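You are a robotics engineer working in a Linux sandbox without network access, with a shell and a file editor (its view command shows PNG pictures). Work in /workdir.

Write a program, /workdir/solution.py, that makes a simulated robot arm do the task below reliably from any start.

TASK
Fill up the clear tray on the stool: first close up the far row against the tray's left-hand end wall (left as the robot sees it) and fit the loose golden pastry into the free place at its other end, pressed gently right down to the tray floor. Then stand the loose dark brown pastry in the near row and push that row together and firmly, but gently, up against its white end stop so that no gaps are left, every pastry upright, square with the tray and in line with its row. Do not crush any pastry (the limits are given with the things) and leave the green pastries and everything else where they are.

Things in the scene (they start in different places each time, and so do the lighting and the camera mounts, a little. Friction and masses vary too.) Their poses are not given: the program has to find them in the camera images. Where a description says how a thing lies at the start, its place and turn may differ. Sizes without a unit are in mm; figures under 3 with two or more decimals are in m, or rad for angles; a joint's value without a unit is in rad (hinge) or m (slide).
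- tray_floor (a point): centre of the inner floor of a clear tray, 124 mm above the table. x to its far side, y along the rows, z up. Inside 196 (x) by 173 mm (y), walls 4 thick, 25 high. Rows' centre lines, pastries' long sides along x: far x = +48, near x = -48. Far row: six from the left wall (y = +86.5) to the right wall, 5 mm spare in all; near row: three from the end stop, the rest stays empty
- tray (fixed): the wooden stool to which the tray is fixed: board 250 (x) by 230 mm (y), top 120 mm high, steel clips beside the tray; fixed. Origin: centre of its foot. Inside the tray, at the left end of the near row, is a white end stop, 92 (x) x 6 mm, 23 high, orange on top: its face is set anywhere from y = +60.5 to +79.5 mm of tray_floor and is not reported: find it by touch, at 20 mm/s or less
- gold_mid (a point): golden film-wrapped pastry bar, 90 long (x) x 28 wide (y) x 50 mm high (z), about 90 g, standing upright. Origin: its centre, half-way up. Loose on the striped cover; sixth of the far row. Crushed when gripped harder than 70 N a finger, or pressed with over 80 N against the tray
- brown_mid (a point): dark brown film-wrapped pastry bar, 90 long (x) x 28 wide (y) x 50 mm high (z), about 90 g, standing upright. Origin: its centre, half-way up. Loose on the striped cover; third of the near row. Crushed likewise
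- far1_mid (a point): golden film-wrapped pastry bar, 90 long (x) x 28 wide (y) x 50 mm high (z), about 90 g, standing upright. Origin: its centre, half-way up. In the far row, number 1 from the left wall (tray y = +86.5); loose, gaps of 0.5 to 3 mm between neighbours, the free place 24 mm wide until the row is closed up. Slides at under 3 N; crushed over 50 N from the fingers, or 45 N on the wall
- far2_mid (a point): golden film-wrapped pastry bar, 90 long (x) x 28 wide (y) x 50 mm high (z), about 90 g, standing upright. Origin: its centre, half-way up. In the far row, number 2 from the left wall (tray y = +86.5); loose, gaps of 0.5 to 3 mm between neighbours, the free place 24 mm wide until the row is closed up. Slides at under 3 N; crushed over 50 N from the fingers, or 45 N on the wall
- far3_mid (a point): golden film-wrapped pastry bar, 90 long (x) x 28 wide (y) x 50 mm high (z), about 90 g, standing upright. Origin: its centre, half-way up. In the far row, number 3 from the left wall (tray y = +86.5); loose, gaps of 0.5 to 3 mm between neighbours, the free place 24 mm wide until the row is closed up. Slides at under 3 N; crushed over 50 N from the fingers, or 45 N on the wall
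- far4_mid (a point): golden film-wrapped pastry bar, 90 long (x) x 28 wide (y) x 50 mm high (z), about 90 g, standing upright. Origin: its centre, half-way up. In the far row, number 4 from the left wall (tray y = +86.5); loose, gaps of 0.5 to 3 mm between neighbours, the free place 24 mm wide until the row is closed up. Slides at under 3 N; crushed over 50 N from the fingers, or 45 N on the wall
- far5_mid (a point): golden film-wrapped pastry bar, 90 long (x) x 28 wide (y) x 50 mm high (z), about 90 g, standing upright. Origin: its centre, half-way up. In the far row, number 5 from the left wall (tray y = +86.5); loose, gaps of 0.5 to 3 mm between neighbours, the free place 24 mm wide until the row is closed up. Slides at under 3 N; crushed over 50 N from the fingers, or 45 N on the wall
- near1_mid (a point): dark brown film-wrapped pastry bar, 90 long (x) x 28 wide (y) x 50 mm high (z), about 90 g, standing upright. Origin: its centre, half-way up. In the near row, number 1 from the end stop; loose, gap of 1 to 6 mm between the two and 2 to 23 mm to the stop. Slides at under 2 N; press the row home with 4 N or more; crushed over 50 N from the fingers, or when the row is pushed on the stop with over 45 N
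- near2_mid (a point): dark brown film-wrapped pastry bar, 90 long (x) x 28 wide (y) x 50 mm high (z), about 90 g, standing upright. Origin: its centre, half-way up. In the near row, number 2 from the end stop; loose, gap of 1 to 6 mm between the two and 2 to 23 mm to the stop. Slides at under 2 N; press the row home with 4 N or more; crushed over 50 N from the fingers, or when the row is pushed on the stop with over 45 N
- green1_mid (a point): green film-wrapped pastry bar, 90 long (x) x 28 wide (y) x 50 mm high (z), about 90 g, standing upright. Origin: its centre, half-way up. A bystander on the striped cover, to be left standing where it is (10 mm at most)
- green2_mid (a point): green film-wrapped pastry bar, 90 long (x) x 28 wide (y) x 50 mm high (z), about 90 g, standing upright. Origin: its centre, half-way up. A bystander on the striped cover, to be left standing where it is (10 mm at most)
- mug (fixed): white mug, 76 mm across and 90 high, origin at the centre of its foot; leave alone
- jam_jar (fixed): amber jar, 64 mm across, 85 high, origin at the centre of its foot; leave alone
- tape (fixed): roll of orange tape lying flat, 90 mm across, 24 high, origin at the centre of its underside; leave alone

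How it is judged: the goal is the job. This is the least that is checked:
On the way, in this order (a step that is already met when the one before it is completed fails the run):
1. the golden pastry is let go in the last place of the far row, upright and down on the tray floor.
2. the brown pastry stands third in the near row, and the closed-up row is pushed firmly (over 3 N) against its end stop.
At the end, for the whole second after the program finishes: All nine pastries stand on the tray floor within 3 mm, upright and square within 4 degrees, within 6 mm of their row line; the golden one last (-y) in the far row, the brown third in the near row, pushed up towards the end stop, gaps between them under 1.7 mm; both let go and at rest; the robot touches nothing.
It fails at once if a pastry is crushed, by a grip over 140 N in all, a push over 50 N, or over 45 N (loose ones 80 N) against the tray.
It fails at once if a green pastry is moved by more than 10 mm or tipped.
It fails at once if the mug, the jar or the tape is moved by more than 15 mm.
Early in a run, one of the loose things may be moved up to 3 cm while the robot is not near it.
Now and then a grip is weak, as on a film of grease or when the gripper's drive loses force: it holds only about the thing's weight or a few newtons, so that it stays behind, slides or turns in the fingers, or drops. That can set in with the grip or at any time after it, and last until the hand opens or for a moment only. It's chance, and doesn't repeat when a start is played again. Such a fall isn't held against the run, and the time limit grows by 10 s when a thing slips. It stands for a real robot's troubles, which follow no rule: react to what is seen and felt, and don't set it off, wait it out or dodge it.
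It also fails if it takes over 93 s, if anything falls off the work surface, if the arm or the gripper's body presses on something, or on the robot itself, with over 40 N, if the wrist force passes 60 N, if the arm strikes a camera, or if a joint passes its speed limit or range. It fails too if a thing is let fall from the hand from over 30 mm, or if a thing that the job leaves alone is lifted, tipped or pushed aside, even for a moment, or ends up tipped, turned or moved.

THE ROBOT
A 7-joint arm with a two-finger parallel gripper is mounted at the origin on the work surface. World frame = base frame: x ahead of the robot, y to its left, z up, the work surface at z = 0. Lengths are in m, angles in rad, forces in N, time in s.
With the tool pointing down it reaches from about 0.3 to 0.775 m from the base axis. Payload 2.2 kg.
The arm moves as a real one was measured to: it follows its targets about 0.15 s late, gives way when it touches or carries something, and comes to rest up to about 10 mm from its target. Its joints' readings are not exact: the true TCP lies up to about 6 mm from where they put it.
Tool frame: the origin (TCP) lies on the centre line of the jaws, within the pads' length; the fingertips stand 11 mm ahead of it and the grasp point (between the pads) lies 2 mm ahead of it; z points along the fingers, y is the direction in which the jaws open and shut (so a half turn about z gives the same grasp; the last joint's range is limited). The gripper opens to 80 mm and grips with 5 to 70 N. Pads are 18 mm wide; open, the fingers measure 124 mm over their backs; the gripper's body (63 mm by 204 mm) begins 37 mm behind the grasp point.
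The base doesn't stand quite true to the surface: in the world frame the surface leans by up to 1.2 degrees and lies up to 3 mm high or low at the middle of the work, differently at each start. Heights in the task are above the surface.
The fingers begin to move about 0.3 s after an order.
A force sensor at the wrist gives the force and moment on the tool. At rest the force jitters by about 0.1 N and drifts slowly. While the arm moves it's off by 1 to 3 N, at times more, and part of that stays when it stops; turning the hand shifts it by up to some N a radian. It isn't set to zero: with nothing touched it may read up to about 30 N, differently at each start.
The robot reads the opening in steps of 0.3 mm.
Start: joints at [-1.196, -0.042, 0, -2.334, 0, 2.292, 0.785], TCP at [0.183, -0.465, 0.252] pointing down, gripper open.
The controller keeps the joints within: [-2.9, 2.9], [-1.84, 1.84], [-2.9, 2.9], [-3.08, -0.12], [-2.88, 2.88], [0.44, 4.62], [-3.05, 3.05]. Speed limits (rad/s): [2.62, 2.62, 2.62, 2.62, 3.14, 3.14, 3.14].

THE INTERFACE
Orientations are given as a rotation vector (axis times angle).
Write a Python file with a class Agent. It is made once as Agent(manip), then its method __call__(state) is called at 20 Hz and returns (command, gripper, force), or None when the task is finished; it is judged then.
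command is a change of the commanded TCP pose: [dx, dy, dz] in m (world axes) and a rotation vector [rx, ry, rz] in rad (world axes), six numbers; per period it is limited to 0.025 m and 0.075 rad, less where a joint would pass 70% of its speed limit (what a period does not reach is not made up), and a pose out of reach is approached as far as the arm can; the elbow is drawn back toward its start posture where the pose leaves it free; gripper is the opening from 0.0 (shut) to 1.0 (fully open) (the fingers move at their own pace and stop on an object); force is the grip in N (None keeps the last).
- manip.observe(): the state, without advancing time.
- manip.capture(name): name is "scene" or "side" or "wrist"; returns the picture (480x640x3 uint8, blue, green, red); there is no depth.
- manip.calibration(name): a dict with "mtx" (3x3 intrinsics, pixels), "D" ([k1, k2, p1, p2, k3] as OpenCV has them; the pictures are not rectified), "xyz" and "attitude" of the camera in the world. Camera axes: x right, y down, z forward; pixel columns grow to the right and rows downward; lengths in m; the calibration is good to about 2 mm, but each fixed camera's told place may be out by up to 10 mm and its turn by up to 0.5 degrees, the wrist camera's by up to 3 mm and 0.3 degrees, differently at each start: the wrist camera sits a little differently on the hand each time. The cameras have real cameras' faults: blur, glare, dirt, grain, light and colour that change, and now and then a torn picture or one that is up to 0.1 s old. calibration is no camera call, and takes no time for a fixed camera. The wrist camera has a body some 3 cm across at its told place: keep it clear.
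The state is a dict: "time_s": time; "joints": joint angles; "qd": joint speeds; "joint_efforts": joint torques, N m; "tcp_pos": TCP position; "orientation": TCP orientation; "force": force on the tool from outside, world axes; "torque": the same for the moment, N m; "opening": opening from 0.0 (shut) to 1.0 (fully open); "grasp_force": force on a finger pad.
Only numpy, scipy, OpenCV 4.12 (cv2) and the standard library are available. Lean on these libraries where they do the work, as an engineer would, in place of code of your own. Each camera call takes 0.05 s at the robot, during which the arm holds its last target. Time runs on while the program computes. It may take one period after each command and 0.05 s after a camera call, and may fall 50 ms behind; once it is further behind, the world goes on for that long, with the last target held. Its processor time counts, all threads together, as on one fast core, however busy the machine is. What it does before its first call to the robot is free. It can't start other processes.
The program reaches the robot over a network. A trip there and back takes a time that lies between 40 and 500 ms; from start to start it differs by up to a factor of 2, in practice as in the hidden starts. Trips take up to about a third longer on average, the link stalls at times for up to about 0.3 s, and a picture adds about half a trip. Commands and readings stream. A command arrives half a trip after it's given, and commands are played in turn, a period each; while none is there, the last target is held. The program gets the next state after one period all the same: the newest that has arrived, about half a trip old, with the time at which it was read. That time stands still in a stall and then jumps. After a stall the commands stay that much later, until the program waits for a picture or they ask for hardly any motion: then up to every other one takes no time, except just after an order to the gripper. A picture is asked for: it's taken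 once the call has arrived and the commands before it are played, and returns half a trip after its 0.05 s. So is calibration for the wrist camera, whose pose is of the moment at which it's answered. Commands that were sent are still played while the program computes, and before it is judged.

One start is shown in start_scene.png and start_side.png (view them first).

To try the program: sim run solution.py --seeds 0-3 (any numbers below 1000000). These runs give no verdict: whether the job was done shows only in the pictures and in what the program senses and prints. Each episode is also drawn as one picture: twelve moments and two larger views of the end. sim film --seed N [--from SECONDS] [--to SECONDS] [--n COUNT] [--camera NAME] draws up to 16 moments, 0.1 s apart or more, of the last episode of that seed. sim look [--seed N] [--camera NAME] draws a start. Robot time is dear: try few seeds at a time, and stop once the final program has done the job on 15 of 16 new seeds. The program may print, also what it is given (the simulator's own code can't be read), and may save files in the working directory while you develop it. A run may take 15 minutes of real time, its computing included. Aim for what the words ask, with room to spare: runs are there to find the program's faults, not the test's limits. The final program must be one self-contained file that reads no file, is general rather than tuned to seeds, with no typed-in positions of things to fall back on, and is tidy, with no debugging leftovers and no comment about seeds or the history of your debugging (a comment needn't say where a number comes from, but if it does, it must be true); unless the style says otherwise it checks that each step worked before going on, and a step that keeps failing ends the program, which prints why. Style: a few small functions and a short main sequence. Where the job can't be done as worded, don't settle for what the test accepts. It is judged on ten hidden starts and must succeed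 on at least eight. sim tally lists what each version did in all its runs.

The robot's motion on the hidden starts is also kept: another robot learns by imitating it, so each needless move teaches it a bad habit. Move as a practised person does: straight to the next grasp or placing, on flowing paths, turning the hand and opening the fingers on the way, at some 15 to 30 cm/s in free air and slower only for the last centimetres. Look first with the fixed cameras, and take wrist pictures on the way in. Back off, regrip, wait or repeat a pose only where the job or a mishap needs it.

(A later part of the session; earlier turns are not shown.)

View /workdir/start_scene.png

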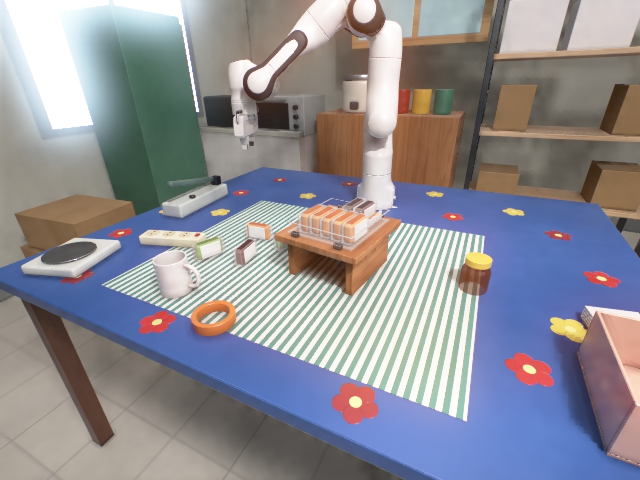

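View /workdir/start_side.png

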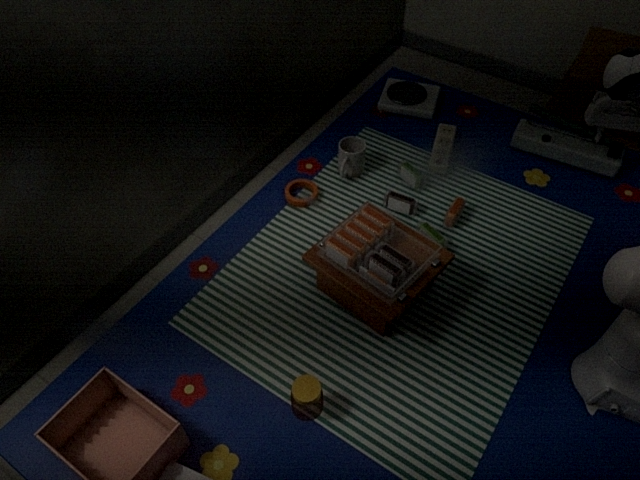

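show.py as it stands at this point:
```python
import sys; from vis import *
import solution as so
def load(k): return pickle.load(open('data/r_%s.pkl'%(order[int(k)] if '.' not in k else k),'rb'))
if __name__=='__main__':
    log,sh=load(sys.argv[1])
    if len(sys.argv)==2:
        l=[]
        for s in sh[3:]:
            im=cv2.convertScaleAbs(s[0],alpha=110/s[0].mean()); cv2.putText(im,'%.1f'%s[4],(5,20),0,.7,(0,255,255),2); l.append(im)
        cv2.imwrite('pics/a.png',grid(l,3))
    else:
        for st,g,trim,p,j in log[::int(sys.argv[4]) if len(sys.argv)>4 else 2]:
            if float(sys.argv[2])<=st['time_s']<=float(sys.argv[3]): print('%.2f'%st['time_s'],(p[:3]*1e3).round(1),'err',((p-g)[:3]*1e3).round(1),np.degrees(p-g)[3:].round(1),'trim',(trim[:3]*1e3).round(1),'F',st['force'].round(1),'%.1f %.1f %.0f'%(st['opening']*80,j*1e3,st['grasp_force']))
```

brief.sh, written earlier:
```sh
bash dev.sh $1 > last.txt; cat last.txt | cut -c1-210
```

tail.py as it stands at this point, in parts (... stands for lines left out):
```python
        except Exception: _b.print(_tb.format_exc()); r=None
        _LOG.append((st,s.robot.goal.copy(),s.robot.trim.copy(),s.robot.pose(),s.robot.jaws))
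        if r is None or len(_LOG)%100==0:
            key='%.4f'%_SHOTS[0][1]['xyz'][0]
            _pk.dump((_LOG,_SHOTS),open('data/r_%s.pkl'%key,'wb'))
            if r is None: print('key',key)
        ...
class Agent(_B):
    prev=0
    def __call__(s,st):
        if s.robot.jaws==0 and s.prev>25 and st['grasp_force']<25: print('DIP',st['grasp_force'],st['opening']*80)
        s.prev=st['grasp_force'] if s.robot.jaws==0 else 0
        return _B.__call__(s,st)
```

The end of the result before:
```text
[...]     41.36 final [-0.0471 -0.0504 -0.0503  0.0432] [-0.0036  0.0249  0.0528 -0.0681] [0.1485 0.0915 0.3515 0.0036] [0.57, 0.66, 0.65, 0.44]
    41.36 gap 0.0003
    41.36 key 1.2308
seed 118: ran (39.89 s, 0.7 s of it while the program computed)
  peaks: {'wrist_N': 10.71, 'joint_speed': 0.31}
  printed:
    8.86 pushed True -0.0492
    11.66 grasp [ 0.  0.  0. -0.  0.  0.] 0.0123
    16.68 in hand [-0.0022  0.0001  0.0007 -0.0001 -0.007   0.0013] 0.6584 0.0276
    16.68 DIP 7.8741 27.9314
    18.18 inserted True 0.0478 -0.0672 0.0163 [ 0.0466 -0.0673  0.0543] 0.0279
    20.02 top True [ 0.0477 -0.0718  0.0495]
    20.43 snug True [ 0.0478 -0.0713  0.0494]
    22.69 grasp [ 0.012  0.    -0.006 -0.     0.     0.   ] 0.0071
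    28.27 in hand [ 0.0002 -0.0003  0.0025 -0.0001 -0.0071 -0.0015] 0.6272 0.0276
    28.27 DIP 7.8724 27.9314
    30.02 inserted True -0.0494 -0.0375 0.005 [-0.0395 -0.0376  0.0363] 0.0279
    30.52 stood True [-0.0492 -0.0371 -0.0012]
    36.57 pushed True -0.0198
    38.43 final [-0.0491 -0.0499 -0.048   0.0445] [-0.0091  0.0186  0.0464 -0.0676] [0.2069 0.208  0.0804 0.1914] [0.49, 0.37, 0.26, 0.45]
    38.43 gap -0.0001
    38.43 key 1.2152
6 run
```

```bash
cd /workdir && python3 show.py 1.2308 31.6 35.6 3 | cut -c1-150; sed -i "s/key='%.4f'%_SHOTS\[0\]\[1\]\['xyz'\]\[0\]/key='%.4f_%03d'%(_SHOTS[0][1]['xyz'][0],_SHOTS[0][1]['xyz'][1]*1e4%1000)/; s/s.prev>25 and st\['grasp_force'\]<25/s.prev>25 and st['grasp_force']<25 and s.robot.grip>20/" tail.py; bash brief.sh 114 | grep -e key -e peaks -e aside -e DROP -e final -e gap; python3 - <<'E'
from show import *
import glob
log,sh=pickle.load(open(sorted(glob.glob('data/r_1.2308_*'))[0],'rb'))
for st,g,trim,p,j in log[::2]:
    r=np.abs(st['qd'])/[2.62,2.62,2.62,2.62,3.14,3.14,3.14]
    if r.max()>.5 or np.abs(trim[3:]).max()>.035: print('%.2f'%st['time_s'],p,r,trim[3:]*100,np.degrees(p-g)[3:])
E
```

```text
31.74 [544.5 178.6 172.5] err [ 0.5  0.2 -0. ] [ 0.1 -0.1  0. ] trim [0.7 2.6 3.7] F [-7.9 11.5 -8.3] 27.9 34.0 0
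31.89 [544.3 178.5 172.2] err [ 0.3  0.1 -1. ] [ 0.1 -0.1  0. ] trim [0.6 2.6 3.7] F [-8.1 11.6 -9.3] 33.6 40.0 0
32.04 [544.3 178.6 172.2] err [ 0.2  0.2 -8.3] [ 0.  -0.1  0. ] trim [0.5 2.5 3.8] F [-8.2 11.5 -9.4] 33.9 40.0 0
32.19 [544.5 178.7 172.7] err [  0.4   0.4 -23. ] [ 0.1 -0.2  0.5] trim [0.5 2.5 3.9] F [ -8.3  11.7 -10.4] 34.2 40.0 0
32.34 [544.5 178.4 183.9] err [  0.3   1.6 -21.8] [ 0.4 -0.   4.5] trim [0.3 2.5 3.9] F [-8.2 12.1 -9.9] 39.5 40.0 0
32.49 [544.8 179.  203. ] err [ 0.3  5.2 -4.5] [ 0.9 -0.2 12.1] trim [0.2 2.4 3.8] F [-8.5 11.9 -8.6] 40.1 40.0 0
32.64 [544.3 179.7 212. ] err [-0.6  9.3  4.6] [ 0.9 -0.6 17.4] trim [0.2 2.1 3.2] F [-8.7 11.9 -9.3] 40.1 40.0 0
32.79 [544.  177.  211.9] err [-1.3  9.9  4.6] [ 0.7 -0.8 19.1] trim [0.2 1.9 2.9] F [-7.7 11.9 -9.4] 40.1 40.0 0
32.94 [544.3 171.9 211.3] err [-1.3  8.2  4. ] [ 0.6 -0.8 19.5] trim [0.3 1.8 2.6] F [-7.7 10.1 -9.9] 40.1 40.0 0
33.09 [544.6 168.  210.9] err [-1.3  7.7  3.7] [ 0.5 -0.7 19.7] trim [0.3 1.7 2.3] F [-8.   9.7 -9.1] 40.1 40.0 0
33.24 [545.1 164.9 210.7] err [-1.1  8.   3.6] [ 0.3 -0.7 19.7] trim [0.3 1.7 2.1] F [-8.4  9.4 -9.4] 40.1 40.0 0
33.39 [544.8 161.5 209.2] err [-1.8  8.   2.2] [ 0.  -0.5 19.7] trim [0.4 1.6 1.9] F [-8.3  8.9 -9.5] 40.1 40.0 0
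33.54 [545.5 158.3 207.5] err [-1.5  8.1  0.6] [-0.1 -0.6 19.7] trim [0.4 1.5 1.9] F [-9.1  8.1 -8.8] 40.1 40.0 0
33.69 [546.6 155.1 206.1] err [-0.7  7.7  0.9] [-0.2 -0.6 18. ] trim [0.5 1.4 1.9] F [-9.5  8.9 -9.7] 40.1 40.0 0
33.84 [547.2 151.8 205.4] err [-0.1  5.4  6.4] [-0.2 -0.3 11.7] trim [0.4 1.3 2. ] F [-10.2   7.6  -9.5] 40.1 40.0 0
33.99 [547.7 148.3 203.3] err [ 0.3  2.  13.1] [-0.3  0.2  4.9] trim [0.4 1.2 2.3] F [-9.7  7.6 -9.1] 40.1 40.0 0
34.14 [546.4 146.3 197.4] err [-1.1 -0.8 15.6] [-0.4  0.5  1.7] trim [0.5 1.3 3.1] F [-10.1   7.   -8.9] 40.1 40.0 0
34.29 [546.5 145.6 187.9] err [-1.1 -3.  13.6] [-0.4  0.4  1.1] trim [0.7 1.4 3.2] F [-9.7  7.4 -9.4] 40.1 40.0 0
34.44 [547.2 145.9 179.6] err [-0.4 -3.4 12.7] [-0.3  0.3  1.1] trim [0.9 1.8 3.2] F [-9.8  7.9 -9.2] 40.1 40.0 0
34.59 [547.4 148.2 172.3] err [-0.3 -1.3 12.8] [-0.2  0.2  1.2] trim [0.9 2.  3.3] F [-9.7  7.6 -9.9] 40.1 40.0 0
34.74 [547.4 149.4 165.1] err [-0.4 -1.9 10.8] [-0.1  0.1  1.3] trim [1.  2.1 3.3] F [ -9.8   7.7 -10.1] 40.1 40.0 0
34.89 [547.8 149.9 158.9] err [-0.1 -4.3 -0.1] [0.1 0.  1.2] trim [1.1 2.5 3.3] F [-12.6   5.2  -1.8] 40.1 40.0 4
35.04 [547.8 151.5 158.7] err [-0.1 -2.4 -3.8] [0.1 0.1 0.2] trim [1.  3.5 3.3] F [-10.1   6.4  -9. ] 40.1 40.0 0
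35.19 [546.5 156.1 158.6] err [ -1.2   3.4 -15.3] [-0.   0.2 -0.4] trim [1.3 3.4 3.4] F [-10.6   7.8  -9.9] 40.1 40.0 0
35.34 [547.2 157.6 163.5] err [ -0.4   6.4 -25.3] [-0.1  0.4 -0.9] trim [1.5 2.6 3.3] F [-10.1   7.4 -11.2] 40.1 40.0 0
35.49 [547.2 157.6 179.3] err [ -0.3   7.8 -20.4] [-0.3  0.2 -0.9] trim [1.6 1.7 3.2] F [-10.    7.7  -9.8] 40.1 40.0 0
  peaks: {'wrist_N': 10.57, 'joint_speed': 0.69}
    14.53 aside [-0.035  -0.0606  0.      0.      0.      0.    ]
    32.19 aside [-0.0225 -0.039   0.      0.      0.      0.    ]
    51.38 final [-0.0511 -0.0515 -0.0507  0.0494] [ 0.0034  0.0303  0.0576 -0.0686] [-0.2947  0.0449 -0.3875  0.3901] [0.62, 0.42, 0.36, 0.49]
    51.38 gap 0.0017
    51.38 key 1.2308_701
12.33 [ 0.42 -0.14  0.14  0.15  0.01 -0.77] [0.07 0.05 0.05 0.08 0.65 0.13 0.64] [-0.56 -0.04  0.98] [-16.47   0.4    1.37]
12.43 [ 0.42 -0.14  0.13  0.23  0.01 -0.77] [0.09 0.07 0.08 0.02 0.69 0.05 0.67] [-0.56 -0.08  0.9 ] [-17.5    0.43   1.68]
12.53 [ 0.42 -0.14  0.12  0.31  0.   -0.76] [0.12 0.08 0.09 0.01 0.69 0.   0.68] [-0.56 -0.11  0.8 ] [-16.49   0.29   1.92]
12.63 [ 0.41 -0.14  0.11  0.38 -0.01 -0.77] [0.14 0.12 0.08 0.04 0.61 0.03 0.63] [-0.52 -0.13  0.69] [-13.65  -0.49   1.71]
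13.23 [ 0.43 -0.13  0.06  0.52  0.   -0.79] [0.02 0.04 0.02 0.02 0.11 0.   0.1 ] [ 3.32 -4.   -0.44] [-5.59  0.26  0.66]
13.33 [ 0.43 -0.13  0.06  0.53  0.   -0.79] [0.03 0.06 0.02 0.02 0.12 0.   0.12] [ 4.   -4.   -0.59] [-5.05  0.07  0.44]
13.43 [ 0.43 -0.13  0.05  0.54 -0.   -0.79] [0.03 0.06 0.02 0.03 0.09 0.   0.1 ] [ 4.   -4.   -0.68] [-4.58 -0.1   0.21]
13.53 [ 0.43 -0.13  0.05  0.54 -0.   -0.8 ] [0.02 0.04 0.01 0.02 0.03 0.   0.04] [ 4.  -4.  -0.7] [-4.38 -0.05  0.05]
13.63 [ 0.43 -0.13  0.05  0.54  0.   -0.8 ] [0.01 0.02 0.01 0.01 0.01 0.   0.01] [ 4.  -4.  -0.7] [-4.32  0.03 -0.02]
13.73 [ 0.43 -0.13  0.05  0.55  0.   -0.8 ] [0.   0.   0.01 0.   0.   0.   0.  ] [ 4.   -4.   -0.69] [-4.29  0.07 -0.04]
13.83 [ 0.43 -0.13  0.05  0.55  0.   -0.8 ] [0. 0. 0. 0. 0. 0. 0.] [ 4.   -4.   -0.68] [-4.26  0.08 -0.03]
13.93 [ 0.43 -0.13  0.05  0.55  0.   -0.8 ] [0.   0.01 0.01 0.   0.01 0.   0.01] [ 4.   -4.   -0.68] [-4.2   0.08 -0.  ]
14.03 [ 0.43 -0.12  0.05  0.55  0.   -0.8 ] [0.   0.01 0.01 0.01 0.01 0.   0.01] [ 4.   -4.   -0.68] [-4.13  0.12  0.02]
14.13 [ 0.43 -0.12  0.04  0.55  0.   -0.8 ] [0.   0.02 0.01 0.01 0.01 0.   0.01] [ 4.  -4.  -0.7] [-4.06  0.16  0.05]
14.23 [ 0.43 -0.12  0.04  0.55  0.   -0.8 ] [0.   0.02 0.   0.01 0.01 0.   0.01] [ 4.   -4.   -0.73] [-3.99  0.22  0.08]
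14.33 [ 0.43 -0.12  0.04  0.55  0.   -0.8 ] [0.   0.02 0.   0.01 0.01 0.   0.01] [ 4.   -4.   -0.76] [-3.94  0.26  0.09]
14.43 [ 0.43 -0.12  0.04  0.55  0.   -0.8 ] [0.   0.02 0.   0.01 0.01 0.   0.01] [ 4.  -4.  -0.8] [-3.89  0.29  0.09]
14.53 [ 0.43 -0.12  0.04  0.55  0.   -0.8 ] [0.   0.   0.   0.01 0.   0.   0.  ] [ 4.   -4.   -0.83] [-3.75  0.18  0.06]
14.63 [ 0.44 -0.12  0.04  0.55  0.   -0.8 ] [0. 0. 0. 0. 0. 0. 0.] [ 4.   -4.   -0.84] [-3.72  0.16  0.03]
14.73 [ 0.44 -0.12  0.04  0.56  0.   -0.8 ] [0. 0. 0. 0. 0. 0. 0.] [ 4.   -4.   -0.85] [-3.7   0.15  0.  ]
14.83 [ 0.44 -0.12  0.04  0.56  0.   -0.8 ] [0. 0. 0. 0. 0. 0. 0.] [ 4.   -4.   -0.84] [-3.69  0.15 -0.02]
14.93 [ 0.43 -0.12  0.04  0.56  0.   -0.8 ] [0.01 0.   0.   0.   0.   0.   0.  ] [ 4.   -4.   -0.82] [-3.69  0.14 -0.09]
15.03 [ 0.43 -0.13  0.04  0.56  0.   -0.8 ] [0.07 0.02 0.   0.   0.03 0.06 0.  ] [ 4.   -4.   -0.74] [-3.38  0.24 -0.31]
15.13 [ 0.43 -0.13  0.04  0.57  0.01 -0.81] [0.09 0.01 0.03 0.01 0.07 0.06 0.  ] [ 4.   -4.   -0.64] [-2.78  0.47 -0.51]
15.23 [ 0.43 -0.14  0.04  0.58  0.01 -0.81] [0.1  0.01 0.04 0.01 0.09 0.06 0.02] [ 4.   -4.   -0.52] [-2.39  0.77 -0.67]
15.33 [ 0.42 -0.16  0.04  0.58  0.01 -0.8 ] [0.08 0.01 0.04 0.01 0.08 0.05 0.04] [ 4.   -4.   -0.45] [-2.17  0.63 -0.33]
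15.43 [ 0.41 -0.17  0.04  0.58  0.01 -0.8 ] [0.07 0.01 0.04 0.01 0.08 0.04 0.02] [ 4.   -4.   -0.43] [-2.11  0.51 -0.04]
15.53 [ 0.41 -0.17  0.04  0.58  0.01 -0.8 ] [0.06 0.   0.03 0.   0.06 0.03 0.02] [ 4.   -4.   -0.45] [-2.12  0.45  0.14]
15.63 [ 0.4  -0.18  0.04  0.58  0.01 -0.79] [0.05 0.   0.01 0.   0.03 0.02 0.02] [ 4.  -4.  -0.5] [-2.02  0.4   0.19]
15.73 [ 0.4  -0.18  0.04  0.59  0.01 -0.8 ] [0.02 0.   0.   0.   0.   0.   0.01] [ 4.   -4.   -0.56] [-1.92  0.31  0.15]
15.83 [ 0.4  -0.18  0.04  0.59  0.01 -0.8 ] [0. 0. 0. 0. 0. 0. 0.] [ 4.   -4.   -0.58] [-1.93  0.29  0.05]
15.93 [ 0.4  -0.18  0.04  0.59  0.01 -0.8 ] [0.01 0.   0.   0.   0.   0.   0.  ] [ 4.   -4.   -0.59] [-1.93  0.31  0.01]
16.03 [ 0.4  -0.18  0.04  0.59  0.01 -0.8 ] [0.01 0.   0.01 0.   0.   0.   0.  ] [ 4.   -4.   -0.59] [-1.88  0.33 -0.02]
16.13 [ 0.4  -0.18  0.04  0.59  0.01 -0.8 ] [0.02 0.   0.01 0.   0.   0.   0.  ] [ 4.   -4.   -0.56] [-1.82  0.36 -0.09]
16.23 [ 0.4  -0.18  0.04  0.59  0.01 -0.8 ] [0.02 0.02 0.01 0.02 0.   0.   0.01] [ 4.   -4.   -0.52] [-1.84  0.67 -0.14]
16.33 [ 0.4  -0.18  0.04  0.59  0.02 -0.8 ] [0.02 0.02 0.01 0.   0.   0.   0.01] [ 4.   -4.   -0.49] [-1.89  1.05 -0.08]
16.43 [ 0.4  -0.18  0.04  0.59  0.02 -0.8 ] [0.02 0.01 0.02 0.   0.   0.   0.  ] [ 4.   -4.   -0.47] [-1.84  1.2  -0.05]
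16.53 [ 0.4  -0.18  0.04  0.59  0.02 -0.8 ] [0.01 0.   0.02 0.   0.   0.   0.  ] [ 4.   -4.   -0.46] [-1.76  1.23 -0.05]
16.63 [ 0.4  -0.18  0.04  0.59  0.02 -0.8 ] [0.01 0.   0.01 0.   0.   0.   0.  ] [ 4.   -4.   -0.46] [-1.69  1.24 -0.04]
16.73 [ 0.4  -0.18  0.04  0.59  0.02 -0.8 ] [0.02 0.02 0.   0.   0.02 0.   0.  ] [ 4.   -4.   -0.43] [-1.65  1.13 -0.13]
16.83 [ 0.4  -0.19  0.04  0.59  0.01 -0.8 ] [0.04 0.09 0.   0.03 0.1  0.   0.08] [ 4.   -4.   -0.39] [-1.87  0.83 -0.17]
16.93 [ 0.39 -0.19  0.05  0.58  0.01 -0.8 ] [0.05 0.14 0.   0.07 0.12 0.03 0.1 ] [ 4.   -4.   -0.35] [-2.16  0.62 -0.26]
17.03 [ 0.39 -0.2   0.06  0.58  0.01 -0.8 ] [0.04 0.16 0.02 0.08 0.13 0.05 0.11] [ 4.  -4.  -0.3] [-2.22  0.53 -0.27]
17.13 [ 0.39 -0.2   0.08  0.58  0.01 -0.8 ] [0.02 0.18 0.02 0.08 0.14 0.06 0.14] [ 4.   -4.   -0.26] [-2.24  0.57 -0.28]
17.23 [ 0.38 -0.2   0.09  0.58  0.01 -0.8 ] [0.   0.2  0.02 0.07 0.15 0.07 0.17] [ 4.   -4.   -0.23] [-1.94  0.65 -0.26]
17.33 [ 0.38 -0.2   0.11  0.58  0.01 -0.8 ] [0.   0.21 0.01 0.06 0.15 0.07 0.19] [ 4.   -4.   -0.21] [-0.1   0.69 -0.16]
17.43 [ 0.38 -0.2   0.13  0.58  0.01 -0.8 ] [0.   0.21 0.   0.05 0.16 0.06 0.2 ] [ 4.   -4.   -0.21] [ 4.01  0.68 -0.03]
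17.53 [ 0.39 -0.2   0.15  0.56  0.01 -0.8 ] [0.02 0.19 0.01 0.05 0.23 0.   0.27] [ 4.   -4.   -0.21] [9.01 0.68 0.04]
17.63 [ 0.39 -0.19  0.16  0.51  0.02 -0.79] [0.06 0.16 0.08 0.06 0.39 0.09 0.46] [ 3.94 -4.   -0.25] [12.52  1.23  0.38]
17.73 [ 0.39 -0.18  0.16  0.42  0.03 -0.79] [0.07 0.12 0.13 0.07 0.55 0.15 0.63] [ 3.82 -4.   -0.29] [13.08  1.57  0.49]
17.83 [ 0.39 -0.17  0.17  0.3   0.03 -0.79] [0.02 0.09 0.14 0.05 0.63 0.07 0.68] [ 3.72 -4.   -0.32] [12.1   1.63  0.4 ]
17.93 [ 0.39 -0.17  0.17  0.19  0.03 -0.8 ] [0.   0.06 0.12 0.01 0.62 0.   0.64] [ 3.63 -4.   -0.34] [9.4  1.45 0.13]
18.03 [ 0.39 -0.16  0.18  0.09  0.01 -0.8 ] [0.   0.01 0.11 0.   0.52 0.   0.54] [ 3.58 -4.   -0.32] [ 5.06  0.42 -0.2 ]
18.13 [ 0.39 -0.16  0.18  0.02 -0.01 -0.8 ] [0.   0.   0.06 0.   0.31 0.04 0.3 ] [ 3.64 -4.   -0.29] [ 1.05 -0.54 -0.21]
18.23 [ 0.39 -0.16  0.17 -0.02 -0.01 -0.8 ] [0.01 0.01 0.   0.01 0.11 0.05 0.08] [ 3.94 -4.   -0.27] [-1.19 -0.45 -0.07]
18.33 [ 0.39 -0.16  0.17 -0.03 -0.   -0.8 ] [0.02 0.03 0.01 0.01 0.02 0.   0.  ] [ 4.   -4.   -0.26] [-1.85 -0.09 -0.04]
18.43 [ 0.39 -0.16  0.17 -0.03  0.   -0.8 ] [0.   0.03 0.03 0.01 0.01 0.   0.  ] [ 4.   -4.   -0.17] [-1.95  0.19 -0.32]
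18.53 [ 0.38 -0.16  0.17 -0.03  0.01 -0.81] [0.   0.02 0.02 0.01 0.01 0.   0.  ] [ 4. -4. -0.] [-2.    0.39 -0.53]
18.63 [ 0.38 -0.16  0.17 -0.04  0.01 -0.81] [0.   0.02 0.01 0.01 0.01 0.   0.  ] [ 4.  -4.   0.2] [-2.03  0.48 -0.62]
18.73 [ 0.39 -0.17  0.17 -0.04  0.01 -0.81] [0.   0.01 0.01 0.01 0.01 0.   0.  ] [ 4.   -4.    0.41] [-2.06  0.44 -0.55]
19.04 [ 0.39 -0.16  0.17 -0.04  0.01 -0.8 ] [0.01 0.   0.   0.   0.   0.   0.  ] [ 4.   -4.    0.55] [-2.03  0.41 -0.2 ]
19.14 [ 0.39 -0.16  0.17 -0.04  0.01 -0.8 ] [0.01 0.   0.01 0.   0.   0.   0.  ] [ 4.   -4.    0.67] [-2.03  0.41  0.4 ]
19.24 [ 0.39 -0.16  0.17 -0.04  0.01 -0.8 ] [0.02 0.02 0.02 0.   0.01 0.01 0.  ] [ 4.   -4.    0.74] [-2.08  0.52  1.43]
19.34 [ 0.39 -0.16  0.16 -0.04  0.01 -0.81] [0.02 0.1  0.03 0.   0.04 0.09 0.05] [ 4.   -4.    0.75] [-2.07  0.51  2.27]
19.44 [ 0.39 -0.17  0.15 -0.04  0.01 -0.81] [0.02 0.18 0.04 0.   0.08 0.15 0.1 ] [ 4.   -4.    0.74] [-2.06  0.37  2.3 ]
19.54 [ 0.39 -0.17  0.13 -0.04  0.01 -0.83] [0.02 0.23 0.05 0.   0.1  0.18 0.11] [ 4.  -4.   0.7] [-2.08  0.34  1.69]
19.64 [ 0.39 -0.17  0.11 -0.04  0.01 -0.84] [0.03 0.21 0.06 0.   0.09 0.16 0.09] [ 4.   -4.    0.65] [-2.05  0.45  0.94]
19.74 [ 0.39 -0.17  0.09 -0.03  0.01 -0.85] [0.03 0.17 0.07 0.   0.07 0.13 0.06] [ 4.   -4.    0.59] [-1.98  0.59  0.38]
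19.84 [ 0.38 -0.17  0.08 -0.03  0.01 -0.86] [0.04 0.12 0.05 0.02 0.04 0.08 0.04] [ 4.   -4.    0.57] [-1.92  0.69  0.1 ]
19.94 [ 0.38 -0.17  0.07 -0.03  0.01 -0.86] [0.05 0.08 0.04 0.03 0.02 0.04 0.03] [ 4.   -4.    0.55] [-1.89  0.76  0.06]
20.04 [ 0.39 -0.17  0.07 -0.03  0.01 -0.86] [0.05 0.06 0.04 0.02 0.01 0.03 0.02] [ 4.   -4.    0.52] [-1.9   0.84  0.1 ]
20.14 [ 0.39 -0.16  0.06 -0.03  0.02 -0.86] [0.04 0.06 0.04 0.02 0.01 0.04 0.01] [ 4.   -4.    0.48] [-1.92  0.91  0.1 ]
20.24 [ 0.39 -0.16  0.06 -0.03  0.02 -0.86] [0.04 0.06 0.04 0.01 0.01 0.04 0.01] [ 4.   -4.    0.45] [-1.94  0.95  0.08]
20.34 [ 0.39 -0.16  0.05 -0.03  0.02 -0.86] [0.03 0.05 0.04 0.01 0.   0.03 0.  ] [ 4.   -4.    0.43] [-1.95  0.99  0.04]
20.44 [ 0.39 -0.17  0.05 -0.03  0.02 -0.86] [0.02 0.03 0.03 0.01 0.   0.02 0.  ] [ 4.   -4.    0.43] [-1.98  1.03 -0.03]
20.54 [ 0.39 -0.17  0.05 -0.04  0.02 -0.86] [0.02 0.   0.02 0.   0.   0.   0.  ] [ 4.   -4.    0.44] [-2.04  1.05 -0.04]
20.64 [ 0.39 -0.17  0.05 -0.04  0.02 -0.86] [0.02 0.   0.01 0.   0.   0.   0.  ] [ 4.   -4.    0.44] [-2.09  1.02 -0.  ]
20.74 [ 0.39 -0.17  0.05 -0.04  0.02 -0.86] [0.02 0.   0.01 0.   0.   0.   0.  ] [ 4.   -4.    0.42] [-2.14  0.98  0.05]
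20.84 [ 0.39 -0.17  0.05 -0.04  0.02 -0.86] [0.02 0.   0.01 0.   0.   0.   0.  ] [ 4.   -4.    0.38] [-2.19  0.94  0.08]
20.94 [ 0.39 -0.17  0.05 -0.04  0.02 -0.86] [0.01 0.   0.01 0.   0.   0.   0.  ] [ 4.   -4.    0.34] [-2.24  0.9   0.1 ]
21.04 [ 0.39 -0.17  0.05 -0.04  0.02 -0.86] [0.01 0.   0.01 0.   0.   0.   0.  ] [ 4.  -4.   0.3] [-2.28  0.87  0.13]
21.14 [ 0.39 -0.17  0.05 -0.04  0.01 -0.86] [0.01 0.   0.01 0.   0.   0.   0.  ] [ 4.   -4.    0.24] [-2.33  0.84  0.16]
21.24 [ 0.39 -0.17  0.05 -0.04  0.01 -0.85] [0.01 0.   0.01 0.   0.   0.   0.  ] [ 4.   -4.    0.17] [-2.37  0.81  0.17]
21.34 [ 0.39 -0.17  0.05 -0.04  0.01 -0.86] [0.   0.03 0.   0.   0.03 0.02 0.01] [ 4.   -4.    0.14] [-2.31  0.7   0.03]
21.44 [ 0.39 -0.17  0.06 -0.04  0.02 -0.86] [0.   0.14 0.   0.   0.08 0.13 0.07] [ 4.   -4.    0.16] [-2.38  0.87 -0.15]
21.54 [ 0.39 -0.17  0.07 -0.04  0.02 -0.86] [0.   0.21 0.01 0.01 0.07 0.18 0.07] [ 4.   -4.    0.18] [-2.55  1.07 -0.21]
21.64 [ 0.39 -0.17  0.09 -0.05  0.02 -0.86] [0.   0.23 0.02 0.02 0.06 0.18 0.05] [ 4.  -4.   0.2] [-2.69  1.18 -0.19]
21.74 [ 0.39 -0.17  0.11 -0.05  0.02 -0.86] [0.   0.22 0.02 0.02 0.05 0.17 0.04] [ 4.   -4.    0.21] [-2.78  1.24 -0.14]
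21.84 [ 0.39 -0.17  0.13 -0.05  0.02 -0.86] [0.   0.2  0.01 0.   0.04 0.17 0.03] [ 4.   -4.    0.22] [-2.85  1.28 -0.14]
21.94 [ 0.39 -0.17  0.15 -0.05  0.02 -0.86] [0.   0.19 0.   0.   0.04 0.16 0.03] [ 4.   -4.    0.24] [-2.9   1.29 -0.2 ]
22.04 [ 0.38 -0.17  0.16 -0.05  0.02 -0.86] [0.01 0.18 0.   0.01 0.03 0.16 0.02] [ 4.   -4.    0.25] [-2.9   1.26 -0.9 ]
22.14 [ 0.39 -0.17  0.18 -0.05  0.02 -0.86] [0.02 0.17 0.   0.05 0.02 0.17 0.02] [ 4.   -4.    0.26] [-2.87  1.18 -3.27]
22.24 [ 0.39 -0.17  0.2  -0.05  0.02 -0.85] [0.04 0.13 0.   0.07 0.02 0.17 0.02] [ 4.   -4.    0.26] [-2.8   1.16 -7.27]
22.34 [ 0.39 -0.16  0.22 -0.05  0.02 -0.83] [0.07 0.06 0.03 0.11 0.02 0.13 0.04] [ 4.   -4.    0.27] [ -2.67   1.18 -11.42]
22.44 [ 0.41 -0.15  0.23 -0.05  0.02 -0.79] [0.1  0.01 0.06 0.14 0.01 0.09 0.07] [ 4.   -4.    0.31] [ -2.5   1.1 -14.4]
22.54 [ 0.42 -0.13  0.24 -0.04  0.01 -0.72] [0.11 0.05 0.07 0.15 0.   0.05 0.1 ] [ 4.   -4.    0.37] [ -2.29   0.72 -16.1 ]
22.64 [ 0.44 -0.12  0.25 -0.04  0.   -0.63] [0.11 0.13 0.07 0.16 0.   0.   0.13] [ 4.   -4.    0.44] [ -2.04   0.35 -17.01]
< truncated lines 130-283 >
...0.05 -0.01 -0.32] [0.   0.14 0.   0.01 0.   0.12 0.  ] [ 4.  -4.  -0.2] [-2.65 -0.49  0.  ]
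38.71 [ 0.59 -0.18  0.09 -0.05 -0.01 -0.32] [0.   0.16 0.   0.02 0.   0.12 0.  ] [ 4.   -4.   -0.19] [-2.75 -0.34 -0.06]
38.81 [ 0.59 -0.18  0.11 -0.05 -0.   -0.32] [0.   0.15 0.   0.02 0.01 0.11 0.  ] [ 4.   -4.   -0.18] [-2.83 -0.26 -0.18]
38.91 [ 0.59 -0.18  0.13 -0.05 -0.   -0.32] [0.   0.13 0.   0.   0.01 0.11 0.01] [ 4.   -4.   -0.15] [-2.83 -0.2  -0.28]
39.01 [ 0.59 -0.18  0.14 -0.05 -0.   -0.32] [0.   0.12 0.   0.   0.01 0.1  0.01] [ 4.   -4.   -0.12] [-2.82 -0.16 -0.45]
39.11 [ 0.59 -0.18  0.16 -0.05 -0.   -0.32] [0.   0.12 0.   0.   0.01 0.1  0.01] [ 4.   -4.   -0.08] [-2.79 -0.15 -1.2 ]
39.21 [ 0.59 -0.18  0.18 -0.05 -0.   -0.32] [0.   0.13 0.   0.01 0.   0.1  0.01] [ 4.   -4.   -0.04] [-2.75 -0.21 -2.84]
39.31 [ 0.59 -0.17  0.2  -0.05 -0.01 -0.32] [0.   0.15 0.02 0.02 0.   0.1  0.01] [ 4. -4. -0.] [-2.69 -0.32 -4.9 ]
39.41 [ 0.58 -0.16  0.22 -0.05 -0.01 -0.3 ] [0.04 0.21 0.04 0.13 0.   0.05 0.02] [ 4.   -4.    0.04] [-2.52 -0.49 -6.48]
39.51 [ 0.57 -0.15  0.23 -0.04 -0.01 -0.27] [0.07 0.25 0.05 0.22 0.01 0.02 0.01] [ 4.   -4.    0.09] [-2.37 -0.61 -7.41]
39.61 [ 0.56 -0.12  0.24 -0.05 -0.02 -0.23] [0.08 0.24 0.06 0.24 0.02 0.   0.01] [ 4.   -3.99  0.14] [-2.4  -0.7  -7.94]
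39.71 [ 0.55 -0.1   0.25 -0.05 -0.02 -0.19] [0.08 0.2  0.06 0.24 0.02 0.05 0.01] [ 4.   -3.97  0.21] [-2.58 -0.67 -8.29]
39.81 [ 0.53 -0.08  0.25 -0.05 -0.03 -0.14] [0.08 0.17 0.07 0.24 0.01 0.08 0.01] [ 4.   -3.93  0.28] [-2.73 -1.15 -8.47]
39.91 [ 0.52 -0.05  0.25 -0.06 -0.03 -0.1 ] [0.09 0.16 0.08 0.22 0.   0.06 0.01] [ 4.   -3.87  0.35] [-2.85 -1.39 -8.28]
40.01 [ 0.51 -0.03  0.25 -0.06 -0.03 -0.05] [0.1  0.15 0.08 0.19 0.   0.05 0.01] [ 4.   -3.8   0.42] [-2.98 -1.53 -7.23]
40.11 [ 0.5  -0.01  0.25 -0.06 -0.04 -0.  ] [0.1  0.12 0.07 0.16 0.   0.04 0.  ] [ 4.   -3.69  0.49] [-3.18 -1.69 -5.24]
40.21 [ 0.49  0.01  0.24 -0.07 -0.04  0.04] [0.08 0.06 0.04 0.11 0.   0.05 0.  ] [ 4.   -3.51  0.6 ] [-3.36 -1.87 -3.05]
40.31 [ 0.48  0.02  0.24 -0.07 -0.04  0.07] [0.05 0.   0.   0.05 0.   0.04 0.02] [ 4.  -3.1  0.8] [-3.39 -1.88 -1.5 ]
40.41 [ 0.48  0.03  0.24 -0.07 -0.04  0.08] [0.01 0.   0.   0.01 0.   0.   0.01] [ 4.   -2.45  1.06] [-3.38 -1.75 -0.81]
40.62 [ 0.48  0.03  0.24 -0.07 -0.04  0.09] [0.   0.   0.   0.   0.   0.   0.01] [ 4.   -1.76  1.19] [-3.39 -1.7  -0.28]
40.72 [ 0.48  0.03  0.24 -0.07 -0.04  0.09] [0. 0. 0. 0. 0. 0. 0.] [ 4.   -1.06  1.28] [-3.4  -1.7  -0.16]
40.82 [ 0.48  0.03  0.24 -0.07 -0.04  0.09] [0. 0. 0. 0. 0. 0. 0.] [ 4.   -0.37  1.34] [-3.39 -1.67 -0.06]
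40.92 [ 0.48  0.03  0.23 -0.07 -0.03  0.09] [0.   0.02 0.   0.   0.   0.   0.  ] [4.   0.27 1.36] [-3.37 -1.51  0.  ]
41.02 [ 0.48  0.03  0.23 -0.07 -0.03  0.09] [0.01 0.04 0.   0.   0.   0.   0.  ] [4.   0.76 1.37] [-3.29 -1.03  0.04]
41.12 [ 0.48  0.03  0.22 -0.06 -0.01  0.09] [0.01 0.05 0.01 0.01 0.   0.   0.  ] [4.   1.03 1.37] [-3.18 -0.43  0.06]
41.22 [ 0.48  0.03  0.22 -0.06 -0.    0.09] [0.01 0.04 0.01 0.   0.   0.   0.  ] [4.   1.11 1.36] [-3.08  0.16  0.04]
41.32 [ 0.48  0.03  0.22 -0.06  0.    0.09] [0.01 0.04 0.02 0.   0.01 0.02 0.  ] [4.   1.05 1.36] [-3.03  0.57  0.01]
41.42 [ 0.48  0.03  0.21 -0.06  0.01  0.09] [0.01 0.04 0.02 0.   0.01 0.02 0.  ] [4.   0.92 1.35] [-3.01  0.78  0.03]
41.52 [ 0.48  0.03  0.21 -0.06  0.01  0.09] [0.01 0.04 0.02 0.   0.01 0.03 0.  ] [4.   0.74 1.33] [-2.98  0.88  0.08]
41.62 [ 0.48  0.03  0.2  -0.06  0.01  0.09] [0.01 0.04 0.01 0.   0.01 0.03 0.  ] [4.   0.55 1.29] [-2.96  0.9   0.15]
41.72 [ 0.48  0.03  0.2  -0.06  0.01  0.1 ] [0.01 0.04 0.01 0.   0.01 0.04 0.  ] [4.   0.36 1.22] [-2.93  0.87  0.24]
41.82 [ 0.48  0.03  0.19 -0.06  0.01  0.1 ] [0.01 0.04 0.01 0.   0.01 0.04 0.  ] [4.   0.2  1.12] [-2.91  0.82  0.34]
41.92 [ 0.48  0.03  0.19 -0.06  0.01  0.1 ] [0.01 0.04 0.01 0.01 0.01 0.05 0.01] [4.   0.05 1.01] [-2.89  0.77  0.4 ]
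42.02 [ 0.48  0.03  0.18 -0.06  0.01  0.1 ] [0.01 0.04 0.01 0.02 0.01 0.05 0.01] [ 4.   -0.09  0.89] [-2.88  0.72  0.37]
42.12 [ 0.48  0.03  0.18 -0.06  0.    0.1 ] [0.01 0.04 0.01 0.02 0.01 0.05 0.01] [ 4.   -0.21  0.8 ] [-2.88  0.66  0.31]
42.22 [ 0.48  0.03  0.17 -0.06  0.    0.1 ] [0.01 0.03 0.01 0.02 0.01 0.04 0.01] [ 4.   -0.31  0.72] [-2.88  0.6   0.24]
42.32 [ 0.48  0.03  0.17 -0.06  0.    0.1 ] [0.01 0.02 0.01 0.01 0.01 0.03 0.01] [ 4.   -0.41  0.66] [-2.89  0.58  0.16]
42.42 [ 0.48  0.03  0.17 -0.06  0.    0.09] [0.01 0.   0.01 0.01 0.   0.01 0.  ] [ 4.   -0.52  0.63] [-2.88  0.58  0.1 ]
42.52 [ 0.48  0.03  0.17 -0.06  0.    0.09] [0.01 0.   0.01 0.   0.   0.   0.  ] [ 4.   -0.62  0.6 ] [-2.88  0.56  0.07]
42.62 [ 0.48  0.03  0.17 -0.06  0.    0.09] [0.01 0.01 0.01 0.01 0.   0.02 0.01] [ 4.   -0.7   0.59] [-2.88  0.48  0.03]
42.72 [ 0.48  0.03  0.17 -0.06 -0.    0.09] [0.01 0.01 0.01 0.01 0.   0.02 0.01] [ 4.   -0.75  0.59] [-2.89  0.38 -0.  ]
42.82 [ 0.48  0.03  0.17 -0.06 -0.    0.09] [0.01 0.   0.01 0.   0.   0.01 0.  ] [ 4.   -0.74  0.6 ] [-2.91  0.21 -0.02]
42.92 [ 0.48  0.03  0.17 -0.06 -0.01  0.09] [0.01 0.   0.01 0.   0.   0.01 0.  ] [ 4.   -0.7   0.62] [-2.93  0.12 -0.03]
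43.02 [ 0.48  0.03  0.17 -0.06 -0.01  0.09] [0.01 0.   0.01 0.   0.   0.   0.  ] [ 4.   -0.63  0.64] [-2.94  0.09 -0.03]
43.12 [ 0.48  0.03  0.17 -0.06 -0.01  0.09] [0.01 0.   0.01 0.   0.   0.   0.  ] [ 4.   -0.57  0.66] [-2.95  0.09 -0.03]
43.22 [ 0.48  0.03  0.17 -0.06 -0.    0.09] [0.01 0.   0.01 0.   0.   0.   0.  ] [ 4.   -0.51  0.67] [-2.96  0.13 -0.02]
43.32 [ 0.48  0.03  0.17 -0.06 -0.    0.09] [0.01 0.   0.01 0.   0.   0.   0.  ] [ 4.   -0.49  0.67] [-2.96  0.23  0.02]
43.42 [ 0.48  0.03  0.16 -0.06 -0.    0.09] [0.01 0.   0.01 0.   0.   0.   0.  ] [ 4.   -0.48  0.66] [-2.96  0.25  0.05]
43.52 [ 0.48  0.03  0.16 -0.06 -0.    0.09] [0.01 0.   0.01 0.   0.   0.   0.  ] [ 4.   -0.47  0.65] [-2.97  0.25  0.07]
43.62 [ 0.48  0.03  0.17 -0.06 -0.    0.09] [0.   0.02 0.   0.   0.   0.   0.  ] [ 4.   -0.45  0.63] [-2.99  0.16  0.53]
43.72 [ 0.48  0.03  0.17 -0.06 -0.    0.09] [0.   0.07 0.   0.03 0.   0.09 0.  ] [ 4.   -0.42  0.62] [-3.13  0.04  2.61]
43.82 [ 0.48  0.03  0.18 -0.07 -0.    0.09] [0.   0.1  0.   0.04 0.01 0.12 0.  ] [ 4.   -0.41  0.63] [-3.38 -0.13  6.99]
43.92 [ 0.48  0.03  0.2  -0.07 -0.    0.08] [0.01 0.07 0.   0.04 0.03 0.1  0.07] [ 4.   -0.42  0.57] [-3.43 -0.38 12.39]
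44.02 [ 0.48  0.03  0.2  -0.07  0.    0.03] [0.01 0.02 0.   0.04 0.01 0.07 0.2 ] [ 4.   -0.44  0.51] [-3.46 -0.58 15.91]
44.12 [ 0.48  0.03  0.21 -0.07  0.01 -0.05] [0.   0.   0.01 0.03 0.02 0.06 0.26] [ 4.   -0.48  0.51] [-3.53 -0.6  17.64]
44.22 [ 0.48  0.02  0.21 -0.06  0.02 -0.15] [0.   0.02 0.02 0.03 0.03 0.06 0.28] [ 4.   -0.56  0.5 ] [-3.57 -0.47 18.38]
44.32 [ 0.48  0.02  0.2  -0.06  0.03 -0.25] [0.   0.04 0.03 0.04 0.04 0.05 0.28] [ 4.   -0.68  0.49] [-3.57 -0.23 18.73]
44.42 [ 0.48  0.02  0.2  -0.06  0.04 -0.36] [0.   0.04 0.03 0.04 0.05 0.05 0.28] [ 4.   -0.84  0.49] [-3.6   0.   18.89]
44.52 [ 0.48  0.02  0.2  -0.06  0.05 -0.46] [0.   0.03 0.03 0.04 0.05 0.04 0.28] [ 4.   -1.04  0.47] [-3.64  0.18 18.96]
44.62 [ 0.48  0.01  0.2  -0.06  0.06 -0.57] [0.   0.02 0.03 0.03 0.06 0.04 0.28] [ 4.   -1.28  0.45] [-3.69  0.32 19.  ]
44.72 [ 0.48  0.01  0.2  -0.06  0.06 -0.68] [0.   0.01 0.03 0.02 0.06 0.03 0.28] [ 4.   -1.54  0.43] [-3.72  0.43 19.03]
44.82 [ 0.48  0.01  0.2  -0.06  0.07 -0.79] [0.   0.01 0.03 0.01 0.07 0.02 0.27] [ 4.   -1.83  0.4 ] [-3.74  0.52 19.05]
44.92 [ 0.48  0.01  0.2  -0.06  0.08 -0.9 ] [0.   0.   0.03 0.   0.07 0.01 0.27] [ 4.   -2.13  0.37] [-3.74  0.6  19.07]
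45.02 [ 0.48  0.01  0.2  -0.06  0.09 -1.01] [0.01 0.   0.03 0.   0.07 0.   0.27] [ 4.   -2.44  0.33] [-3.75  0.7  18.86]
45.12 [ 0.48  0.    0.2  -0.06  0.09 -1.12] [0.01 0.   0.02 0.   0.08 0.   0.27] [ 3.99 -2.76  0.29] [-3.8   0.92 17.34]
45.22 [ 0.48  0.    0.2  -0.06  0.1  -1.23] [0.02 0.   0.02 0.   0.08 0.   0.25] [ 3.94 -3.12  0.27] [-3.92  1.36 13.58]
45.32 [ 0.48 -0.    0.2  -0.06  0.11 -1.33] [0.02 0.01 0.01 0.02 0.07 0.05 0.21] [ 3.81 -3.58  0.21] [-3.84  1.81  8.51]
45.42 [ 0.48 -0.    0.2  -0.06  0.12 -1.4 ] [0.01 0.02 0.01 0.03 0.05 0.06 0.13] [ 3.5 -4.   0.1] [-3.72  2.17  4.25]
45.52 [ 0.48 -0.    0.19 -0.06  0.12 -1.45] [0.01 0.04 0.   0.02 0.03 0.07 0.06] [ 2.98 -4.   -0.23] [-3.57  2.32  1.76]
45.62 [ 0.48 -0.    0.19 -0.05  0.12 -1.47] [0.   0.04 0.   0.02 0.01 0.06 0.02] [ 2.43 -4.   -0.57] [-3.39  2.27  0.66]
45.72 [ 0.48 -0.    0.18 -0.05  0.12 -1.47] [0.   0.04 0.   0.02 0.   0.05 0.  ] [ 1.91 -4.   -0.82] [-3.28  2.12  0.5 ]
45.82 [ 0.48 -0.01  0.18 -0.05  0.12 -1.47] [0.   0.04 0.   0.01 0.   0.04 0.  ] [ 1.42 -4.   -1.04] [-3.22  1.99  0.43]
45.92 [ 0.48 -0.    0.17 -0.05  0.11 -1.47] [0.   0.04 0.02 0.01 0.   0.04 0.  ] [ 0.95 -4.   -1.27] [-3.19  1.88  0.5 ]
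46.02 [ 0.48 -0.    0.17 -0.05  0.11 -1.47] [0.   0.04 0.02 0.01 0.   0.04 0.01] [ 0.51 -4.   -1.54] [-3.16  1.77  0.61]
46.12 [ 0.48 -0.    0.16 -0.05  0.11 -1.47] [0.   0.04 0.01 0.01 0.   0.04 0.02] [ 0.1 -4.  -1.8] [-3.14  1.66  0.56]
46.22 [ 0.48  0.    0.16 -0.05  0.11 -1.47] [0.   0.04 0.01 0.01 0.   0.04 0.01] [-0.28 -4.   -2.02] [-3.14  1.55  0.39]
46.32 [ 0.48  0.    0.15 -0.05  0.11 -1.48] [0.   0.03 0.01 0.01 0.   0.03 0.02] [-0.64 -4.   -2.18] [-3.16  1.44  0.15]
46.42 [ 0.48  0.    0.15 -0.05  0.11 -1.48] [0.01 0.02 0.01 0.01 0.   0.02 0.05] [-1.   -4.   -2.24] [-3.23  1.37 -0.26]
46.52 [ 0.48  0.    0.15 -0.05  0.1  -1.5 ] [0.02 0.   0.01 0.01 0.01 0.01 0.09] [-1.32 -4.   -2.04] [-3.37  1.25 -1.14]
46.62 [ 0.48  0.01  0.15 -0.05  0.1  -1.51] [0.03 0.   0.01 0.   0.02 0.   0.07] [-1.57 -4.   -1.6 ] [-3.51  1.01 -1.89]
46.72 [ 0.48  0.01  0.15 -0.05  0.1  -1.52] [0.02 0.   0.01 0.   0.02 0.   0.05] [-1.75 -4.   -1.03] [-3.55  0.77 -2.16]
46.82 [ 0.48  0.02  0.15 -0.05  0.09 -1.52] [0.02 0.   0.01 0.   0.01 0.   0.03] [-1.87 -4.   -0.44] [-3.55  0.59 -2.14]
46.92 [ 0.48  0.02  0.15 -0.05  0.09 -1.51] [0.01 0.   0.01 0.   0.01 0.   0.01] [-1.94 -4.    0.12] [-3.56  0.47 -1.94]
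47.02 [ 0.48  0.02  0.15 -0.06  0.09 -1.51] [0.   0.   0.   0.   0.01 0.   0.  ] [-1.99 -4.    0.61] [-3.56  0.39 -1.67]
47.12 [ 0.48  0.02  0.15 -0.06  0.09 -1.5 ] [0.   0.   0.   0.   0.01 0.   0.  ] [-2.   -4.    1.04] [-3.56  0.31 -1.48]
47.22 [ 0.48  0.02  0.15 -0.06  0.09 -1.5 ] [0.   0.   0.01 0.   0.01 0.   0.  ] [-1.99 -4.    1.4 ] [-3.57  0.24 -1.28]
47.32 [ 0.48  0.02  0.15 -0.06  0.09 -1.5 ] [0.   0.   0.01 0.   0.   0.   0.  ] [-1.97 -4.    1.67] [-3.57  0.22 -1.04]
47.42 [ 0.48  0.03  0.15 -0.06  0.09 -1.49] [0.01 0.   0.01 0.   0.   0.   0.  ] [-1.94 -4.    1.87] [-3.58  0.22 -0.82]
47.52 [ 0.48  0.03  0.15 -0.06  0.09 -1.49] [0.01 0.   0.01 0.   0.   0.   0.  ] [-1.91 -4.    2.  ] [-3.58  0.23 -0.63]
47.62 [ 0.48  0.03  0.15 -0.06  0.09 -1.49] [0.01 0.   0.01 0.   0.   0.   0.  ] [-1.88 -4.    2.07] [-3.59  0.24 -0.45]
47.72 [ 0.48  0.03  0.15 -0.06  0.09 -1.48] [0.01 0.   0.01 0.   0.   0.   0.  ] [-1.86 -4.    2.07] [-3.59  0.25 -0.28]
47.82 [ 0.48  0.03  0.15 -0.06  0.09 -1.48] [0.01 0.   0.   0.   0.   0.   0.  ] [-1.83 -4.    2.03] [-3.58  0.26 -0.13]
47.92 [ 0.48  0.03  0.15 -0.06  0.09 -1.48] [0.01 0.   0.   0.   0.   0.   0.  ] [-1.81 -4.    1.94] [-3.57  0.26 -0.01]
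48.02 [ 0.48  0.03  0.15 -0.06  0.09 -1.48] [0.01 0.   0.   0.   0.   0.   0.01] [-1.78 -4.    1.83] [-3.57  0.26  0.02]
48.12 [ 0.48  0.04  0.15 -0.06  0.09 -1.48] [0.01 0.   0.   0.   0.   0.   0.01] [-1.76 -4.    1.71] [-3.58  0.26  0.03]
48.22 [ 0.48  0.04  0.15 -0.06  0.09 -1.48] [0.01 0.   0.   0.   0.   0.   0.01] [-1.73 -4.    1.61] [-3.58  0.25  0.  ]
48.32 [ 0.48  0.04  0.15 -0.06  0.09 -1.48] [0.01 0.   0.   0.   0.   0.   0.01] [-1.7  -4.    1.51] [-3.59  0.24 -0.04]
48.42 [ 0.48  0.04  0.15 -0.06  0.09 -1.48] [0.01 0.   0.   0.   0.   0.   0.01] [-1.67 -4.    1.43] [-3.59  0.24 -0.08]
48.52 [ 0.48  0.04  0.15 -0.06  0.09 -1.48] [0.01 0.   0.   0.   0.   0.   0.01] [-1.64 -4.    1.37] [-3.6   0.23 -0.12]
48.62 [ 0.48  0.04  0.15 -0.06  0.09 -1.48] [0.01 0.   0.   0.   0.   0.   0.01] [-1.6  -4.    1.32] [-3.61  0.23 -0.16]
48.72 [ 0.48  0.05  0.15 -0.06  0.09 -1.48] [0.01 0.   0.   0.   0.   0.   0.01] [-1.57 -4.    1.27] [-3.61  0.22 -0.18]
48.82 [ 0.48  0.05  0.15 -0.06  0.09 -1.48] [0.01 0.   0.   0.   0.   0.   0.01] [-1.53 -4.    1.24] [-3.61  0.21 -0.21]
48.92 [ 0.48  0.05  0.15 -0.06  0.09 -1.48] [0. 0. 0. 0. 0. 0. 0.] [-1.49 -4.    1.22] [-3.57  0.2  -0.24]
49.02 [ 0.48  0.05  0.15 -0.06  0.09 -1.48] [0. 0. 0. 0. 0. 0. 0.] [-1.44 -4.    1.21] [-3.56  0.2  -0.28]
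49.12 [ 0.48  0.05  0.15 -0.06  0.09 -1.48] [0. 0. 0. 0. 0. 0. 0.] [-1.4  -4.    1.21] [-3.57  0.2  -0.3 ]
49.22 [ 0.48  0.05  0.15 -0.05  0.09 -1.48] [0. 0. 0. 0. 0. 0. 0.] [-1.36 -4.    1.21] [-3.56  0.19 -0.31]
49.32 [ 0.48  0.05  0.15 -0.05  0.08 -1.48] [0. 0. 0. 0. 0. 0. 0.] [-1.31 -4.    1.21] [-3.54  0.18 -0.3 ]
49.42 [ 0.48  0.05  0.15 -0.05  0.08 -1.48] [0. 0. 0. 0. 0. 0. 0.] [-1.25 -4.    1.21] [-3.53  0.13 -0.28]
49.52 [ 0.48  0.05  0.15 -0.05  0.08 -1.48] [0. 0. 0. 0. 0. 0. 0.] [-1.18 -4.    1.21] [-3.52  0.1  -0.28]
49.62 [ 0.48  0.05  0.15 -0.05  0.08 -1.48] [0. 0. 0. 0. 0. 0. 0.] [-1.1 -4.   1.2] [-3.52  0.1  -0.28]
49.72 [ 0.48  0.05  0.15 -0.05  0.08 -1.48] [0. 0. 0. 0. 0. 0. 0.] [-1.02 -4.    1.21] [-3.51  0.09 -0.32]
49.82 [ 0.48  0.05  0.15 -0.05  0.08 -1.48] [0. 0. 0. 0. 0. 0. 0.] [-0.94 -4.    1.22] [-3.51  0.09 -0.32]
49.92 [ 0.48  0.05  0.15 -0.05  0.08 -1.48] [0. 0. 0. 0. 0. 0. 0.] [-0.87 -4.    1.23] [-3.52  0.09 -0.33]
50.02 [ 0.48  0.05  0.15 -0.05  0.08 -1.48] [0.   0.   0.01 0.   0.   0.   0.03] [-0.79 -4.    1.22] [-3.48  0.09 -0.18]
50.12 [ 0.48  0.04  0.15 -0.05  0.08 -1.48] [0.   0.02 0.02 0.   0.   0.01 0.03] [-0.71 -4.    1.1 ] [-3.32  0.09  0.12]
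50.22 [ 0.48  0.04  0.15 -0.05  0.08 -1.47] [0.01 0.05 0.01 0.   0.   0.05 0.02] [-0.65 -4.    0.96] [-3.43  0.14  0.23]
50.32 [ 0.48  0.04  0.16 -0.05  0.08 -1.47] [0.   0.08 0.01 0.01 0.02 0.09 0.  ] [-0.61 -4.    0.81] [-3.53  0.28  0.39]
50.42 [ 0.48  0.04  0.17 -0.06  0.08 -1.47] [0.   0.1  0.   0.03 0.01 0.11 0.02] [-0.57 -4.    0.64] [-3.54  0.73  0.68]
50.52 [ 0.48  0.04  0.18 -0.06  0.08 -1.47] [0.   0.09 0.   0.05 0.02 0.12 0.04] [-0.53 -4.    0.5 ] [-3.57  1.55  0.5 ]
50.62 [ 0.48  0.04  0.2  -0.06  0.08 -1.47] [0.01 0.07 0.01 0.11 0.04 0.16 0.07] [-0.51 -4.    0.43] [-3.75  2.36  0.31]
50.72 [ 0.49  0.05  0.22 -0.07  0.07 -1.47] [0.04 0.04 0.04 0.19 0.06 0.2  0.12] [-0.5  -4.    0.39] [-4.    2.84  0.24]
50.82 [ 0.5   0.06  0.24 -0.07  0.06 -1.47] [0.05 0.02 0.04 0.24 0.07 0.22 0.14] [-0.5  -4.    0.35] [-4.17  2.75  0.26]
50.92 [ 0.51  0.07  0.26 -0.07  0.04 -1.47] [0.05 0.   0.03 0.25 0.07 0.2  0.12] [-0.51 -4.    0.33] [-4.21  2.09  0.28]
51.02 [ 0.52  0.08  0.28 -0.07  0.02 -1.47] [0.03 0.   0.02 0.19 0.05 0.15 0.08] [-0.52 -4.    0.3 ] [-4.07  1.2   0.23]
51.12 [ 0.52  0.08  0.3  -0.06  0.01 -1.48] [0.02 0.   0.   0.09 0.03 0.06 0.04] [-0.54 -4.    0.26] [-3.72  0.53  0.17]
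51.22 [ 0.52  0.08  0.3  -0.06  0.   -1.48] [0.   0.   0.   0.01 0.01 0.   0.01] [-0.52 -4.    0.22] [-3.46  0.22  0.12]
```

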